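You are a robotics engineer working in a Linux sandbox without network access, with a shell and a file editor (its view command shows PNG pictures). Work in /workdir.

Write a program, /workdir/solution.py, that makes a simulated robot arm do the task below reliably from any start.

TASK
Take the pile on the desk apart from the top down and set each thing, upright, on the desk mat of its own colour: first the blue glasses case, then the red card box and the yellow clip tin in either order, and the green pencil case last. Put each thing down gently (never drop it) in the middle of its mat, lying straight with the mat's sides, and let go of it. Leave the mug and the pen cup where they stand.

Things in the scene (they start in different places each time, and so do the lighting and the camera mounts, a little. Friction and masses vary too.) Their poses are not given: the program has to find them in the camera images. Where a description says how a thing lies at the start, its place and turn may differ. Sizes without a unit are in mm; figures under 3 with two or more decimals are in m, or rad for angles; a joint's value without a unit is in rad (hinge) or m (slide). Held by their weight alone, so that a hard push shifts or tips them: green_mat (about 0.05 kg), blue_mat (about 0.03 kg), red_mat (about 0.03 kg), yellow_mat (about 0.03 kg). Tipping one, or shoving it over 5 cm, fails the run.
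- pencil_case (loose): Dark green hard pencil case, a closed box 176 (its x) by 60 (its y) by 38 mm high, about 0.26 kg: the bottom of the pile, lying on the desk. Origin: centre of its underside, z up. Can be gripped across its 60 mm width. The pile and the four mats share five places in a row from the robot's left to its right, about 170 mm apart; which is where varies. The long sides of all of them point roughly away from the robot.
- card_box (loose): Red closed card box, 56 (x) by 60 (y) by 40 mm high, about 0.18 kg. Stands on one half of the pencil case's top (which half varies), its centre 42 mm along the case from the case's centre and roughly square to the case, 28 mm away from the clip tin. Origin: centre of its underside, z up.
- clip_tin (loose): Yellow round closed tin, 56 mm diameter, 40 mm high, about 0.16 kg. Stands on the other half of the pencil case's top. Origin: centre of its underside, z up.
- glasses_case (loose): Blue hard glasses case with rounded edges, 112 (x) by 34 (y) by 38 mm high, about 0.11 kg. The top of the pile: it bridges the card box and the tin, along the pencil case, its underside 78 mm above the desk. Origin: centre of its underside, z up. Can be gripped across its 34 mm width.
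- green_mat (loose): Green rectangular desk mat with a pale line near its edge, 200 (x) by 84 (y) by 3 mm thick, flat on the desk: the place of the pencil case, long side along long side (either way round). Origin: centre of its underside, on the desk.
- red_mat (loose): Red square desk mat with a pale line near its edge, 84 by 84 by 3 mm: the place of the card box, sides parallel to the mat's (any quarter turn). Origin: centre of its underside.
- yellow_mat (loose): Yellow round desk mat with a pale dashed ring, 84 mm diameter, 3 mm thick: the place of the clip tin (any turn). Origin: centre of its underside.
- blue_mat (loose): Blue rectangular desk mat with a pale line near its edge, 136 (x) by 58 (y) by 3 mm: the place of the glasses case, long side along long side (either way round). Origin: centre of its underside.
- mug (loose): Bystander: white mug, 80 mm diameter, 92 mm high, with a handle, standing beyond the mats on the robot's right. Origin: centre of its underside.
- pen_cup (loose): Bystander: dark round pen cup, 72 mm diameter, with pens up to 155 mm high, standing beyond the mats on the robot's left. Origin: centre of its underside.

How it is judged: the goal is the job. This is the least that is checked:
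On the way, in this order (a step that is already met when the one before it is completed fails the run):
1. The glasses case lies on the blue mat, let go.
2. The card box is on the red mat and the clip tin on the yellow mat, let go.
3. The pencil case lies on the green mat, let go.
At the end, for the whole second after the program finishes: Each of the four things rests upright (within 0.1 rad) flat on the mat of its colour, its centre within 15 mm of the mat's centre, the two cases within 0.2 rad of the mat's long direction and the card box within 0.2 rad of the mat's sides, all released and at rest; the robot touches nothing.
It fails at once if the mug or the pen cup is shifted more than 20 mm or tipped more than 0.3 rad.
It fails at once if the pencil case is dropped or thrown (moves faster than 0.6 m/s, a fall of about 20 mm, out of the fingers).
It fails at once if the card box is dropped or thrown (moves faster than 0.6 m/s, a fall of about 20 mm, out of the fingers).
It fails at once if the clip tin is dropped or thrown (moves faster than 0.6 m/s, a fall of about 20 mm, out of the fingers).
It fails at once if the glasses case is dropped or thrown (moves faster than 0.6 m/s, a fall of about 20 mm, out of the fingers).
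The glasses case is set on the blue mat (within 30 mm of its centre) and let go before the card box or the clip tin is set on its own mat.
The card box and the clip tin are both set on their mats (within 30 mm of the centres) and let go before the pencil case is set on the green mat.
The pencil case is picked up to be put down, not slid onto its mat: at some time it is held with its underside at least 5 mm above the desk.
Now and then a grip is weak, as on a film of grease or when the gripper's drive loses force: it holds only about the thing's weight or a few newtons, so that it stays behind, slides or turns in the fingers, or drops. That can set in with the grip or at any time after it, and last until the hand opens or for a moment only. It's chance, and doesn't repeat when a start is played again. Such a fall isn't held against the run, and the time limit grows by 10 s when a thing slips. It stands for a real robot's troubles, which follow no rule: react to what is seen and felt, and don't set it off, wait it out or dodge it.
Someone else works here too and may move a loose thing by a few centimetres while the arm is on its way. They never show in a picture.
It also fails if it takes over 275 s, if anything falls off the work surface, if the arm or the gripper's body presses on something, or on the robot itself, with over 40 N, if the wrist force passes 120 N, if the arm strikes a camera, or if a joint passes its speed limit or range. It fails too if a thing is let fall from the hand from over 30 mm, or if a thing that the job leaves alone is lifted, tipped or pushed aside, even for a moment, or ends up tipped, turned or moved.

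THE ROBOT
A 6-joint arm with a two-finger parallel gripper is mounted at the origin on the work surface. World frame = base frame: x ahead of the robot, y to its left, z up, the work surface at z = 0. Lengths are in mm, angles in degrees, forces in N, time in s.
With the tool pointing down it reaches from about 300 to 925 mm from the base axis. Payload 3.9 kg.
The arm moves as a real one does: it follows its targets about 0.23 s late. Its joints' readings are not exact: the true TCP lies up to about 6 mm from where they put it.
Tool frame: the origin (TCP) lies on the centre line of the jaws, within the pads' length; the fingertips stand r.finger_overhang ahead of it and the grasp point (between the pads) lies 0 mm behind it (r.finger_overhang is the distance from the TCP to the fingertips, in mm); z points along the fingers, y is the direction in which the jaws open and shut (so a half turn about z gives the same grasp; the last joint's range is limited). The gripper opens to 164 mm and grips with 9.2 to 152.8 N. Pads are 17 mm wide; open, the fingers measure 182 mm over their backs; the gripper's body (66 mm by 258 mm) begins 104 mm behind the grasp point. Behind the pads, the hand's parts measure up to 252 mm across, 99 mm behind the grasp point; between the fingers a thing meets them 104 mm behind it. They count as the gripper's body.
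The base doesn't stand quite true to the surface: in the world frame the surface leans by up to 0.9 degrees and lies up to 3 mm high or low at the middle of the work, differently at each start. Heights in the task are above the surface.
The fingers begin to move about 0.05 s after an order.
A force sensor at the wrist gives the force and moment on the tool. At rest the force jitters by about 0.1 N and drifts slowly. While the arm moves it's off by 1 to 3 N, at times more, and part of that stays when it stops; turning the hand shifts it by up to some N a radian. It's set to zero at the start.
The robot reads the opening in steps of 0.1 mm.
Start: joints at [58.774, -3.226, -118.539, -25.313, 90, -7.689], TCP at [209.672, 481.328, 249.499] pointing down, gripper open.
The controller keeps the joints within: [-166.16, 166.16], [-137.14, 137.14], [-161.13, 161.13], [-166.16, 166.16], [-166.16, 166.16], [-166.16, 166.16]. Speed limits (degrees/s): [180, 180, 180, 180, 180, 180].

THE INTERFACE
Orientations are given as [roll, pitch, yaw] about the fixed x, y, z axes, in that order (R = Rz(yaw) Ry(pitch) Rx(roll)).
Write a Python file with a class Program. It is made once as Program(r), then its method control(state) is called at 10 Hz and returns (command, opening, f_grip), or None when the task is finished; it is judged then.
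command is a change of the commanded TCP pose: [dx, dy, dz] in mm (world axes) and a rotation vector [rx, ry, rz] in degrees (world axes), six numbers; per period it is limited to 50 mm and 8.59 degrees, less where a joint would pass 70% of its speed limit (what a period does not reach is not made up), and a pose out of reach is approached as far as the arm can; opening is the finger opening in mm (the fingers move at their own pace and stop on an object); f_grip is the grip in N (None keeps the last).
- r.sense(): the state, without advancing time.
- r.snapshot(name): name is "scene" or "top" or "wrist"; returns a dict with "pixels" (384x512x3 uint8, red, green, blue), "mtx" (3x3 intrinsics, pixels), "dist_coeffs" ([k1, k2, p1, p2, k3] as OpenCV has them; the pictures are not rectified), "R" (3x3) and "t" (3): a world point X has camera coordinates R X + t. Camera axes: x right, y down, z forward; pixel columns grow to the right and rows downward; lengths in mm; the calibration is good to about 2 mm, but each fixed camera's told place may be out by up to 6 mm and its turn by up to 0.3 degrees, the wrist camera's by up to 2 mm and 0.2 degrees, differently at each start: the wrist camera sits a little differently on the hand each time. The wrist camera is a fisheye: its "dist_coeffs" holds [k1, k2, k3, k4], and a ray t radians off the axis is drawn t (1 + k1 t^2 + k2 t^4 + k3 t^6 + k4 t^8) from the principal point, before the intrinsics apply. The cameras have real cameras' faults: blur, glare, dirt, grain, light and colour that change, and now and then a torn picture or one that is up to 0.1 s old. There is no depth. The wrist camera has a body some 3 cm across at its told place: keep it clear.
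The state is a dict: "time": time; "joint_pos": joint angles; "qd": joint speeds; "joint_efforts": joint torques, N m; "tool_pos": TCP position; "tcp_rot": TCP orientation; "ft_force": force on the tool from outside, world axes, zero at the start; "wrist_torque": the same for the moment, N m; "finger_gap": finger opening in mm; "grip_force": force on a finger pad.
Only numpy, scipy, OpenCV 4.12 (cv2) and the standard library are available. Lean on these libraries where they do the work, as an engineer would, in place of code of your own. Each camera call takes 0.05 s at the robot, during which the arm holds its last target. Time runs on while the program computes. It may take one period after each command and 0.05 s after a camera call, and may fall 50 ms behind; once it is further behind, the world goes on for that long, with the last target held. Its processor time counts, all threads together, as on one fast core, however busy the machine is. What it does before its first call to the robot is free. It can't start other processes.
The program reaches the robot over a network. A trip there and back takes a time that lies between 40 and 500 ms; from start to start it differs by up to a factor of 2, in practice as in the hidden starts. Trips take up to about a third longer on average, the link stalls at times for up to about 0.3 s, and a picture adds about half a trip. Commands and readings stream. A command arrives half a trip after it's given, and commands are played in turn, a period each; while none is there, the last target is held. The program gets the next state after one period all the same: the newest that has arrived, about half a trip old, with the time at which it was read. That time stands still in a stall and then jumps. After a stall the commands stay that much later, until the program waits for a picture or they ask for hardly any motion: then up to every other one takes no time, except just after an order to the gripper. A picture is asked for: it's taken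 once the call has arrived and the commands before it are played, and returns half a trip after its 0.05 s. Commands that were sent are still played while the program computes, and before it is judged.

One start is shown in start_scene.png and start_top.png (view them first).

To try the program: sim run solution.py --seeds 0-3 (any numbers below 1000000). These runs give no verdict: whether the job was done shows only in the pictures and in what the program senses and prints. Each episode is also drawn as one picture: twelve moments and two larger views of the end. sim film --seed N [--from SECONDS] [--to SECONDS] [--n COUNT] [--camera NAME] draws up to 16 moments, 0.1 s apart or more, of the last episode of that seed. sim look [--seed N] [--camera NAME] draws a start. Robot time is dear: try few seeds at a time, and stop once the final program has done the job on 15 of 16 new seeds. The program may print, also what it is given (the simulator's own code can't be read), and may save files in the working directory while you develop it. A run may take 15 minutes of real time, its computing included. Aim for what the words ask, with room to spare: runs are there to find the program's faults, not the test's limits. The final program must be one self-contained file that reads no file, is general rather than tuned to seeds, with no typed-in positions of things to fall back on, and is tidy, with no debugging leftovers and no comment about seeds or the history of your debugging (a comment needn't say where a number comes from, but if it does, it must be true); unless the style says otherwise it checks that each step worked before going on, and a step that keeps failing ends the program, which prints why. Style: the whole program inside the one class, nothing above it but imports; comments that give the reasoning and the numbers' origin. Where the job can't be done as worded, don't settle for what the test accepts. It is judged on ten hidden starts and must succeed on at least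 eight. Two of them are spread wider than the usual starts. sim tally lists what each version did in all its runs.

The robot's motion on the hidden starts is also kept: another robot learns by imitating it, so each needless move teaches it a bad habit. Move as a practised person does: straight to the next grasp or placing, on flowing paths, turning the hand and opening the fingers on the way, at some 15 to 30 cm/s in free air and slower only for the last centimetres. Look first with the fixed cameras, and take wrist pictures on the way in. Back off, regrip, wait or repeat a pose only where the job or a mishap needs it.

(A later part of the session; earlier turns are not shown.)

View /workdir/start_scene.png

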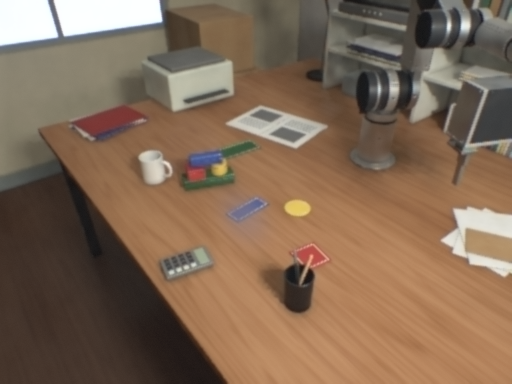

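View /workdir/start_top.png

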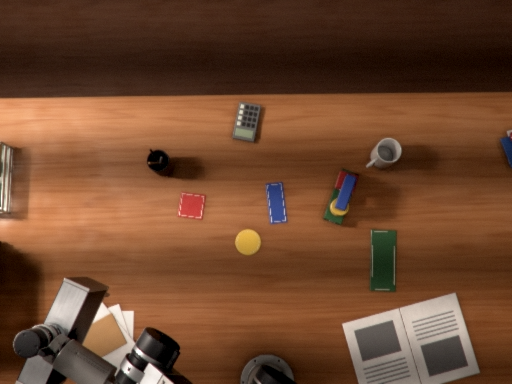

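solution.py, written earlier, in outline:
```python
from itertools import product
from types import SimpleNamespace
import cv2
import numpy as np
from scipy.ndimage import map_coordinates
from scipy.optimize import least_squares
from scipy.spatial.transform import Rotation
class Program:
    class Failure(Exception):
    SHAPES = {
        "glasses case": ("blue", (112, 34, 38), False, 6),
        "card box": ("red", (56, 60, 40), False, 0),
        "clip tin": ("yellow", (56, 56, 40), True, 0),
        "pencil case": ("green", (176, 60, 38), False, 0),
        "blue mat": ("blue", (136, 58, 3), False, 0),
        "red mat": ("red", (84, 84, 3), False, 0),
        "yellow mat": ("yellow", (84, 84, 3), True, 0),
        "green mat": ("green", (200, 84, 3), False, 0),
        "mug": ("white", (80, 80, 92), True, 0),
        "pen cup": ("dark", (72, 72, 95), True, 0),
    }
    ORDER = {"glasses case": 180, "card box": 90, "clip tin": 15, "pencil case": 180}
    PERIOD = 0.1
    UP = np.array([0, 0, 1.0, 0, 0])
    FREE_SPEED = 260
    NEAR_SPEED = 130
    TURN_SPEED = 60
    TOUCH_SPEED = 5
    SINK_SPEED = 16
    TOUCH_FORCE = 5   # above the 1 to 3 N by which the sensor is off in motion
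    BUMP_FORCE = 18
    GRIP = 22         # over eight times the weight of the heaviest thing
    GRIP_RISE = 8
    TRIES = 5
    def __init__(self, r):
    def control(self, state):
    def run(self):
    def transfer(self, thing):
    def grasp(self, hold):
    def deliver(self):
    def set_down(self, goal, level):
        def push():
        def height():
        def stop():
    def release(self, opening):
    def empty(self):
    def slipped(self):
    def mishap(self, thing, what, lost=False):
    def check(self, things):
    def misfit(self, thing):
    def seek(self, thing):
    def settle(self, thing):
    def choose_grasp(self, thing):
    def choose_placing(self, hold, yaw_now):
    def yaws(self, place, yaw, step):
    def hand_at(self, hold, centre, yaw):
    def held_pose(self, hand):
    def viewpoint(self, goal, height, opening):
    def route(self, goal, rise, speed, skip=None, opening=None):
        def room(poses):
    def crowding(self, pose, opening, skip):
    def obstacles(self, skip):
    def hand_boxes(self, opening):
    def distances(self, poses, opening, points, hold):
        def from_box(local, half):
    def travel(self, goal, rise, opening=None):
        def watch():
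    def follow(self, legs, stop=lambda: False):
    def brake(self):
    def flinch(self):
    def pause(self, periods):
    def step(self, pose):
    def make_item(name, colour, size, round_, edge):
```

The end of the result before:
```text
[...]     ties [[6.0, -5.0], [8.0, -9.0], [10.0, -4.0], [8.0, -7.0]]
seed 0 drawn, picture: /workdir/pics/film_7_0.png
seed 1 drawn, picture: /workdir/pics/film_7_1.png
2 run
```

```bash
cd /workdir; cat > an.py <<'E'
import pickle,sys,cv2,numpy as np,time
from solution import Program
np.set_printoptions(precision=1,suppress=True,linewidth=200)
class R: finger_overhang=11.
def load(tag): return pickle.load(open(f'd/r_{tag}.pkl','rb'))
def restore(blob):
    P=Program(R()); items,hold,P.hand,P.state,P.desk,P.top_ties,P.scene_ties=pickle.loads(blob)
    for k,v in items.items():
        for a in ('pose','surveyed','margin','placed','lost'): setattr(P.items[k],a,getattr(v,a))
    if hold: hold.thing=P.items[hold.thing.name]
    P.hold=hold; return P
def tile(P,shot,its,poses,good,label):
    v=P.plan_view(shot,poses[0],(135,135),1)
    im=v.rgb.copy(); im[~v.valid|P.hidden(v,its)]*=.6; k=220/im.shape[0]; im=cv2.resize(im.astype(np.uint8),(220,220),interpolation=cv2.INTER_CUBIC)
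    for it,p in zip(its,poses): cv2.polylines(im,[np.round(((P.outline(v,P.placed(it.hull,p))+.5)*k-.5)*16).astype(np.int32)],True,(0,200,200) if good else (255,0,255),1,cv2.LINE_AA,4)
    im=np.ascontiguousarray(im.transpose(1,0,2)[::-1,::-1]); cv2.putText(im,label,(2,12),0,.4,(0,0,0),2); cv2.putText(im,label,(2,12),0,.4,(255,255,255)); return im
def sheet(t,n=8,name='v.png'):
    t=t+[np.zeros_like(t[0])]*(-len(t)%n); cv2.imwrite(name,np.vstack([np.hstack(t[i:i+n]) for i in range(0,len(t),n)])[...,::-1])
if __name__=='__main__':
    o=load(sys.argv[1]); t0,t1=map(float,sys.argv[2:4]); T=[]
    for c in o['calls']:
        P=restore(c[-1]); sh=o['shots'][c[1]]['shot']; it=P.items[c[2]]; t=P.state['time']
        if not t0<=t<=t1: continue
        if c[0]=='match':
            m=P.match(sh,it,c[3],c[4]); T.append(tile(P,sh,[it],[m.pose],m.good,'%.1f %s %s %.2f'%(t,sh['camera'],c[2][:7],m.support)))
        else:
            m=P.fit(sh,[it,it.partner],c[3],c[4]); T.append(tile(P,sh,[it,it.partner],m.poses,m.support>.75,'%.1f check %s %.2f'%(t,c[2][:7],m.support)))
    sheet(T)
E
python3 an.py 38159 0 99; python3 -c "
from an import *
o=load(38159)
for st,h,op,hd in o['log']:
    if st['time']>37 and int(st['time']*10)%3==0: print('%.1f'%st['time'],h,st['tool_pos'],st['joint_pos'],'%.0f'%np.abs(st['qd']).max(),st['ft_force'],'%.0f'%st['finger_gap'])
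P=restore(o['end'])
for k,v in P.items.items(): print(k,v.pose)
"; sim film --seed 1 --from 40 --to 65 --n 16
```

View /workdir/v.png

```text
37.3 [ 455.7 -259.2   29.1   -0.6    0. ] [ 456.1 -259.4   32.4] [ -37.3   24.1 -135.5  -69.6   90.   -36.8] 1 [-1.5  0.9  5.5] 56
37.6 [ 455.7 -259.2   32.2   -0.6    0. ] [ 457.2 -260.3   32.4] [ -37.3   24.3 -135.4  -70.1   90.   -36.8] 1 [-4.2  3.1 21.3] 56
37.9 [ 455.7 -259.2   37.7   -0.6    0. ] [ 456.8 -260.    32.2] [ -37.3   24.3 -135.5  -70.    90.   -36.8] 4 [-0.7 -0.3  1.3] 57
38.2 [ 457.7 -255.    68.7   -0.2   -1.1] [ 455.6 -259.    32.2] [ -37.3   24.1 -135.5  -69.5   90.   -36.8] 2 [-0.6  0.2  0.2] 74
38.5 [ 479.9 -207.5   80.     3.7  -13.3] [ 455.3 -258.7   44.7] [ -37.3   21.8 -135.1  -66.9   90.   -36.8] 16 [-0.6  0.3 -0.3] 74
38.8 [ 511.1 -140.8   80.     9.3  -30.4] [ 463.3 -246.3   71.6] [ -36.9   17.9 -137.   -67.8   92.2  -37.4] 41 [-0.7 -1.1  2.1] 101
39.1 [535.  -89.9  70.7  13.5 -43.5] [ 489.6 -197.1   76.5] [ -35.6   24.1 -146.4  -93.5  100.7  -39. ] 115 [-1.6  1.1 -0.5] 116
39.4 [537.8 -83.9  46.4  14.  -45. ] [ 518.6 -141.3   76. ] [ -34.4   43.7 -152.4 -129.8  111.1  -39.2] 119 [-1.3  1.6  0.2] 116
40.8 [539.1 -83.6  44.3  14.1 -45. ] [534.5 -94.3  42.8] [ -33.4   70.1 -149.  -161.2  119.5  -37.8] 0 [-0.9 -0.   0. ] 116
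41.1 [568.9 -75.7  54.2  16.3 -45. ] [534.4 -94.3  42.8] [ -33.4   70.1 -149.  -161.2  119.5  -37.8] 0 [-0.9 -0.2  0. ] 116
41.4 [602.2 -66.8  54.2  18.8 -45. ] [541.2 -92.2  44.6] [ -32.7   68.6 -148.3 -159.   119.5  -37.7] 21 [-2.4 -0.2  0.4] 116
41.7 [605.2 -66.   29.3  19.  -45. ] [573.9 -83.6  54.1] [ -30.    62.5 -144.5 -149.3  119.4  -37.4] 33 [-1.   0.6  0.5] 116
42.0 [605.2 -66.   26.4  19.  -45. ] [598.2 -77.4  46.6] [ -28.2   61.9 -140.4 -144.7  119.3  -37.3] 11 [-0.3  0.5  1.2] 116
42.3 [605.2 -66.   26.4  19.  -45. ] [601.5 -76.4  28.4] [ -27.9   64.9 -138.5 -145.6  119.3  -37.3] 5 [-0.2 -0.3 -0.1] 116
42.6 [605.2 -66.   26.4  19.  -45. ] [601.9 -76.4  25.7] [ -27.9   65.4 -138.2 -145.9  119.3  -37.3] 0 [-0.8  0.  -0.2] 89
42.9 [605.2 -66.   27.5  19.  -45. ] [602.  -76.3  25.5] [ -27.9   65.5 -138.2 -145.9  119.3  -37.3] 0 [-1.5 -0.3  0.7] 60
43.2 [605.2 -65.7  52.2  19.  -45. ] [601.9 -76.4  25.4] [ -27.9   65.5 -138.2 -145.9  119.3  -37.3] 0 [-0.8  0.3  0.4] 60
43.5 [599.8 -34.9  71.6  17.  -45. ] [602.1 -76.5  30.5] [ -27.9   64.5 -138.6 -145.3  119.3  -37.3] 11 [-0.2 -0.1 -2.3] 60
43.8 [586.8  39.6  63.2  12.1 -45. ] [601.4 -72.2  57.1] [ -27.3   59.8 -140.8 -143.3  118.8  -36.5] 12 [ 0.2 -1.6 -0.6] 60
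44.1 [573.5 115.9  53.6   7.1 -45. ] [594.7 -28.4  67.5] [ -21.1   61.1 -142.9 -150.3  113.6  -28.3] 41 [-0.7 -1.8 -1.6] 60
44.4 [560.2 192.1  44.    2.  -45. ] [581.9  44.5  59.5] [  -9.3   66.5 -143.2 -160.1  103.2  -14.6] 47 [-1.5  0.6 -2.6] 60
44.7 [549.8 251.5  36.6  -1.9 -45. ] [568.6 120.2  50.4] [   4.7   69.  -141.6 -162.8   90.7   -0.3] 48 [-2.5 -0.4 -3.4] 60
46.3 [549.6 258.9  35.8  -2.4 -45. ] [545.2 248.7  34.6] [  27.4   66.5 -135.9 -150.8   70.1   23.7] 0 [-1.2 -0.2 -2.6] 60
46.6 [573.9 257.   40.9  -2.  -45. ] [545.2 248.7  34.6] [  27.4   66.5 -135.9 -150.8   70.1   23.7] 0 [-1.3 -0.3 -2.5] 60
46.9 [611.4 254.   48.5  -1.4 -45. ] [550.5 248.7  35.7] [  27.    66.1 -135.4 -149.9   70.3   23.3] 8 [-1.6  0.5 -2.4] 60
47.2 [630.1 252.5  50.   -1.1 -45. ] [578.8 246.2  41.3] [  25.    64.  -132.4 -145.6   71.9   21.3] 18 [-1.3  0.  -3.3] 60
47.5 [630.6 252.5  45.3  -1.1 -45. ] [612.3 243.4  47.9] [  22.8   62.1 -128.7 -140.6   73.6   19.1] 12 [-0.3  0.1 -1.3] 60
47.8 [630.6 252.5  40.5  -1.1 -45. ] [626.  242.4  48.5] [  22.    61.8 -127.  -138.9   74.3   18.3] 3 [-0.5  0.5 -1.7] 60
48.1 [630.6 252.5  35.7  -1.1 -45. ] [627.2 242.2  43.4] [  21.9   62.5 -126.5 -139.    74.3   18.2] 3 [-0.4 -0.2 -1.7] 60
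48.4 [630.6 252.5  31.5  -1.1 -45. ] [627.3 242.2  38.5] [  21.9   63.4 -126.1 -139.5   74.3   18.2] 3 [-0.8  0.3 -2.2] 60
48.7 [630.6 252.5  29.6  -1.1 -45. ] [627.4 242.2  34. ] [  21.9   64.1 -125.7 -139.9   74.3   18.2] 2 [-1.3  0.1 -2.4] 60
49.0 [630.6 252.5  28.1  -1.1 -45. ] [627.5 242.2  30.7] [  21.9   64.7 -125.4 -140.3   74.3   18.2] 1 [-1.5 -0.1  0.7] 60
49.3 [630.6 252.5  30.   -1.1 -45. ] [627.5 242.2  28.7] [  21.9   65.  -125.3 -140.4   74.3   18.2] 1 [-1.7  0.2  2.3] 60
49.6 [630.6 252.5  31.1  -1.1 -45. ] [627.7 242.2  28.5] [  21.9   65.2 -125.2 -140.6   74.3   18.2] 0 [-2.6 -0.2  7.2] 60
49.9 [630.6 252.5  56.   -1.1 -45. ] [627.4 242.2  28.4] [  21.9   65.  -125.3 -140.4   74.3   18.2] 1 [-0.8 -0.5  0.2] 77
50.2 [630.6 252.5  95.   -1.1 -45. ] [627.3 242.2  34.5] [  21.9   64.  -125.8 -139.8   74.3   18.2] 9 [-0.7  0.1 -0.8] 78
50.5 [630.6 252.5 119.   -1.1 -45. ] [627.7 242.3  63.7] [  21.9   59.2 -127.8 -137.    74.3   18.2] 21 [-1.  -0.3  0.4] 78
51.7 [630.6 252.5 134.1  -1.1 -45. ] [627.3 242.1 119. ] [  21.9   49.5 -130.8 -130.4   74.3   18.2] 0 [-1.   0.1 -0.3] 78
52.0 [631.3 252.7 169.3  -1.1 -43.7] [627.3 242.1 120.7] [  21.9   49.2 -130.9 -130.1   74.3   18.2] 4 [-1.   0.1 -0.8] 78
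52.3 [638.1 255.1 180.   -0.9 -30.7] [627.5 242.2 141.8] [  21.9   45.3 -131.6 -126.9   74.4   18.2] 21 [-1.5  0.1 -0.3] 79
52.6 [647.5 258.3 180.   -0.7 -12.7] [630.  243.2 168.6] [  21.2   36.3 -131.3 -113.8   76.    18.5] 80 [-2.9 -0.9  0. ] 96
52.9 [656.9 261.5 180.   -0.5   5.3] [640.3 246.8 173.7] [  18.9   25.2 -123.2  -81.6   81.5   18.7] 121 [-2.1  0.6  1.1] 96
53.2 [666.2 264.7 179.9  -0.3  23.3] [649.8 249.8 174.4] [  16.3   22.5 -106.5  -45.7   87.4   17.6] 116 [-0.2 -0.7  1. ] 96
53.5 [672.1 266.8 177.1  -0.2  34.5] [658.9 252.8 176.4] [ 14.3  29.4 -83.1 -11.9  92.2  15.3] 112 [-1.1  0.2  1.1] 96
53.8 [672.3 266.8 175.8  -0.2  35. ] [668.7 255.8 178.1] [ 13.   43.7 -52.6  21.1  95.7  12.5] 104 [0.2 0.4 0.2] 96
54.7 [672.4 266.8 168.8  -0.3  35. ] [669.  256.5 174.8] [ 12.4  55.6 -29.7  41.3  97.2  10.9] 0 [-0.3  0.   0.2] 96
55.0 [672.6 266.2 125.1  -1.1  35. ] [669.  256.5 174.6] [ 12.4  55.6 -29.7  41.3  97.2  10.9] 1 [-0.7 -0.1  0.8] 96
55.3 [672.8 265.7  75.6  -1.9  35. ] [669.4 256.4 156.5] [ 12.3  55.4 -33.   38.1  97.3  11. ] 21 [0.3 0.5 1.6] 96
55.6 [672.9 265.5  37.8  -2.1  35. ] [670.1 255.9 113.4] [ 12.1  55.5 -39.8  31.1  97.7  11.5] 23 [0.  0.9 0.9] 96
55.9 [672.9 265.5  28.7  -2.1  35. ] [670.1 255.3  67.5] [ 12.   56.7 -44.9  24.8  98.   11.9] 18 [-0.7  0.2  0.1] 96
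56.2 [672.9 265.5  28.7  -2.1  35. ] [669.6 255.2  35.7] [ 11.9  58.1 -47.4  20.9  98.   12. ] 7 [-0.8  0.  -0.3] 96
56.5 [672.9 265.5  28.7  -2.1  35. ] [669.7 255.1  28.5] [ 11.9  58.4 -47.9  20.1  98.   12. ] 1 [-0.2 -0.6  0.7] 83
56.8 [672.9 265.5  29.8  -2.1  35. ] [669.7 255.2  28. ] [ 11.9  58.4 -48.   20.   98.   12. ] 0 [-0.7 -0.3  3.6] 60
57.1 [672.8 265.3  54.8  -2.1  35. ] [669.7 255.2  27.9] [ 11.9  58.4 -48.   20.   98.   12. ] 0 [-1.1 -0.4  6. ] 60
57.4 [665.  243.4  96.1  -2.   35. ] [668.1 254.9  30.7] [ 11.9  58.3 -47.8  20.6  98.   12. ] 7 [-0.5  0.4 -3.2] 60
57.7 [657.8 223.4 113.6  -2.   35. ] [668.2 252.2  62.2] [ 11.7  56.5 -46.2  23.8  98.   11.8] 11 [ 0.4  0.5 -2.3] 60
58.0 [657.8 223.4 113.6  -2.   35. ] [660.5 226.8  99.8] [ 10.2  52.4 -48.1  26.   97.   10.6] 12 [-1.5 -0.3 -0.9] 60
58.8 [654.9 230.  101.5  -2.   35. ] [654.4 213.1 112.4] [  9.4  50.5 -49.6  26.5  96.5   9.9] 0 [-0.2  0.2 -2.1] 60
59.1 [647.3 247.4  69.4  -2.   35. ] [654.  213.  111.1] [  9.4  50.5 -49.8  26.4  96.5   9.9] 4 [-0.4 -0.9 -1.6] 60
59.4 [643.5 256.2  50.8  -2.   35. ] [650.2 223.3  93.4] [ 10.1  50.8 -52.2  23.5  96.9  10.5] 14 [-0.3 -1.1 -1.3] 60
59.7 [643.4 256.4  45.7  -2.   35. ] [643.  239.2  63.9] [ 11.3  51.7 -55.4  19.4  97.6  11.4] 11 [-0.6  1.  -1.8] 60
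60.0 [643.4 256.4  40.9  -2.   35. ] [640.5 245.4  49.6] [ 11.7  52.3 -56.7  17.4  97.9  11.8] 3 [-0.6  0.2 -2.4] 60
60.3 [643.4 256.4  36.1  -2.   35. ] [640.2 246.   43.7] [ 11.7  52.6 -57.1  16.7  97.9  11.8] 2 [-0.2 -0.5 -2.2] 60
60.6 [643.4 256.4  31.8  -2.   35. ] [640.1 246.1  38.8] [ 11.7  52.9 -57.4  16.1  97.9  11.8] 2 [-0.7 -0.2 -1.9] 60
60.9 [643.4 256.4  29.8  -2.   35. ] [640.1 246.1  34. ] [ 11.7  53.1 -57.7  15.6  97.9  11.8] 2 [-0.4  0.1 -2.1] 60
61.2 [643.4 256.4  28.3  -2.   35. ] [640.1 246.1  30.3] [ 11.7  53.3 -57.9  15.1  97.9  11.8] 1 [-0.6  0.1 -1.8] 60
61.5 [643.4 256.4  26.8  -2.   35. ] [640.1 246.1  28.3] [ 11.7  53.5 -58.   14.9  97.9  11.8] 1 [-0.5 -0.6 -1.7] 60
61.8 [643.4 256.4  28.   -2.   35. ] [640.6 246.3  28.1] [ 11.7  53.5 -58.1  14.8  97.9  11.8] 0 [-3.3 -1.2 14.8] 60
62.1 [643.4 256.4  29.1  -2.   35. ] [641.1 246.4  28.1] [ 11.7  53.5 -58.1  14.7  97.9  11.8] 0 [-4.8 -1.7 22.9] 60
62.4 [643.4 256.4  54.   -2.   35. ] [640.4 246.3  26.7] [ 11.7  53.6 -58.1  14.7  97.9  11.8] 0 [-0.2  0.   0.4] 77
62.7 [643.4 256.4  92.9  -2.   35. ] [638.9 246.   30.8] [ 11.7  53.3 -57.9  15.4  97.9  11.8] 6 [ 0.2 -0.2 -1. ] 78
63.0 [643.4 256.4 117.   -2.   35. ] [640.2 246.2  61.2] [ 11.7  51.7 -55.9  18.8  97.9  11.8] 15 [-0.1  0.2 -0.1] 78
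glasses case [ 565.4 -421.9   22.     1.7]
card box [409.6 227.   23.   -0.6]
clip tin [ 455.7 -259.2   23.    -0.6]
pencil case [628.4 257.   22.   -2. ]
blue mat [ 565.4 -421.9    1.5    1.7]
red mat [409.6 227.    1.5  -0.6]
yellow mat [ 455.7 -259.2    1.5   -0. ]
green mat [628.4 257.    1.5  -2. ]
mug [ 751.4 -333.1   46.    95. ]
pen cup [642.9 373.3  47.5   0. ]
picture: /workdir/pics/part_0_1.png
```

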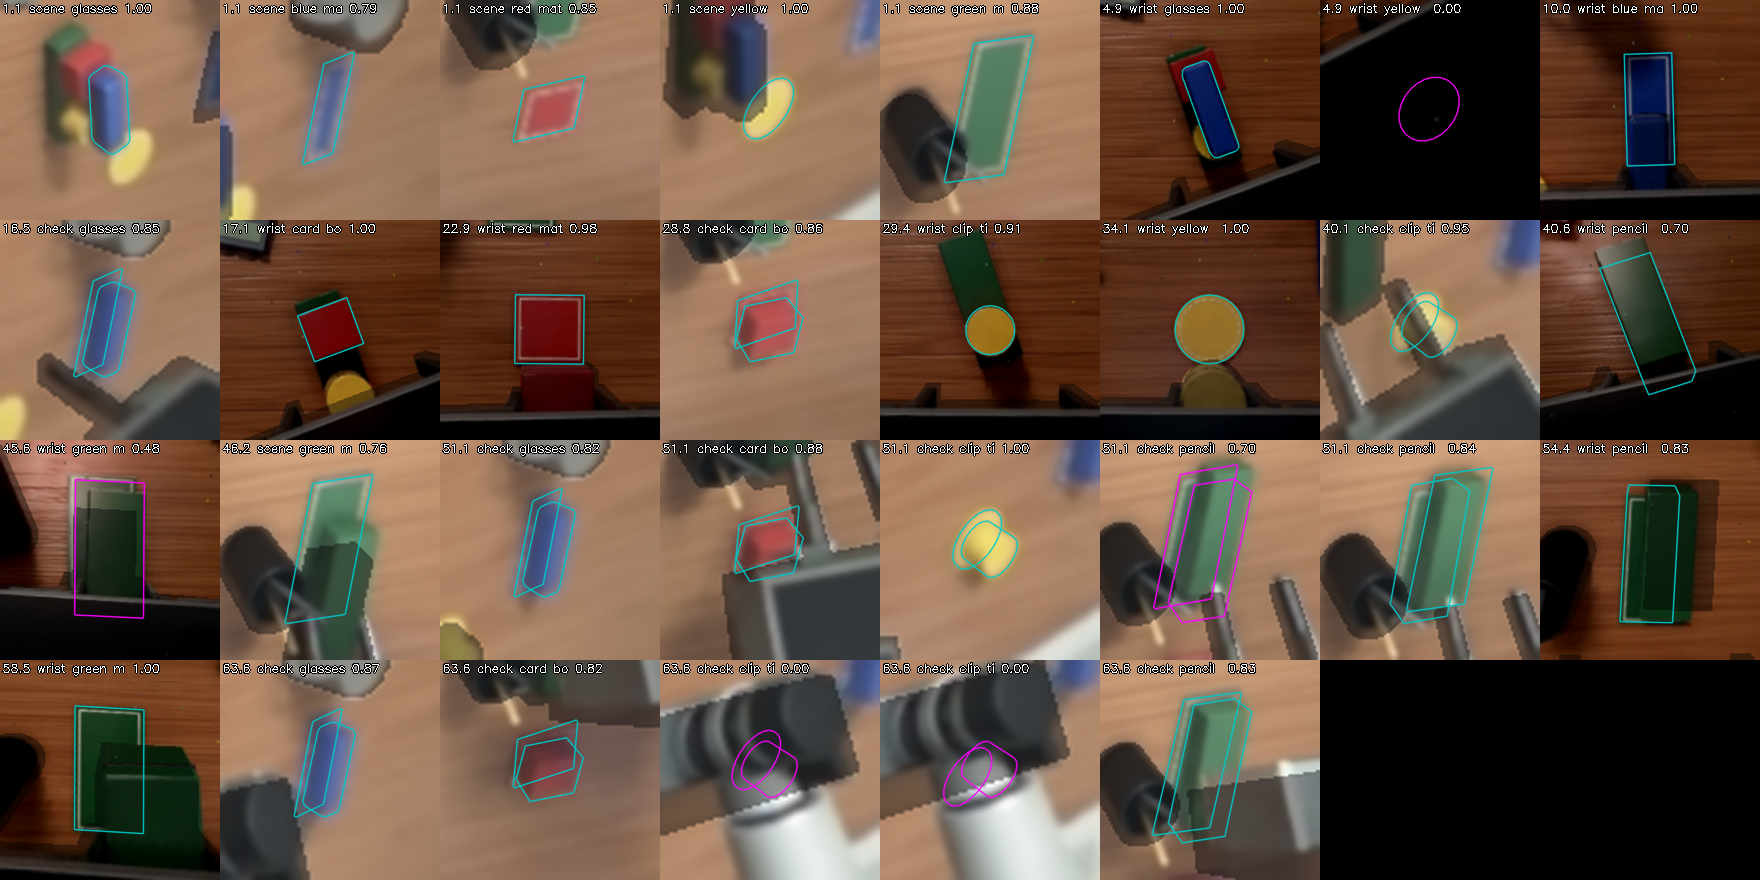

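```bash
cd /workdir; cat > t4.py <<'E'
from an import *
from scipy.optimize import least_squares
from scipy.spatial.transform import Rotation as Ro
L=load(38159)['log']+load(14234)['log']
q=np.radians([l[0]['joint_pos'] for l in L]); X=np.array([l[0]['tool_pos'] for l in L]); Rm=Ro.from_euler('xyz',[l[0]['tcp_rot'] for l in L],degrees=True).as_matrix()
e=np.c_[np.cos(q[:,0]),np.sin(q[:,0]),0*q[:,0]]; n=np.c_[-e[:,1],e[:,0],e[:,2]]; z=np.array([0,0,1.])
d=lambda a:e*np.sin(a)[:,None]+z*np.cos(a)[:,None]
A=np.stack([z+0*e,d(q[:,1]),d(q[:,1]-q[:,2]),d(q[:,1]-q[:,2]+q[:,3]),n,Rm[:,:,2],e],2).reshape(-1,7)
p=np.linalg.lstsq(A,X.ravel(),rcond=None)[0]; print(np.round(p,2).tolist(),np.abs(A@p-X.ravel()).max())
a=d(q[:,1]-q[:,2]+q[:,3]); zt=Rm[:,:,2]
print(np.abs(np.sum(a*zt,1)).max(), np.c_[np.degrees(np.arccos(np.sum(zt*n,1))),np.degrees(q[:,4]),np.degrees(np.arctan2(np.sum(a*Rm[:,:,1],1),np.sum(a*Rm[:,:,0],1))),np.degrees(q[:,5])][380:560:20])
E
python3 t4.py
```

View /workdir/pics/part_0_1.png

```text
[273.52, 422.98, 355.59, 222.65, 70.23, 294.29, -0.0] 1.9326762412674725e-12
7.771561172376096e-16 [[ 80.9  99.1   9.9  -9.9]
 [106.1  73.9 -18.7  18.7]
 [105.7  74.3 -18.2  18.2]
 [105.5  74.5 -18.2  18.2]
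 [ 82.8  97.2 -10.9  10.9]
 [ 81.9  98.1 -12.   12. ]
 [ 82.8  97.2 -10.8  10.8]
 [ 82.1  97.9 -11.8  11.8]
 [ 90.   90.    7.7  -7.7]]
```

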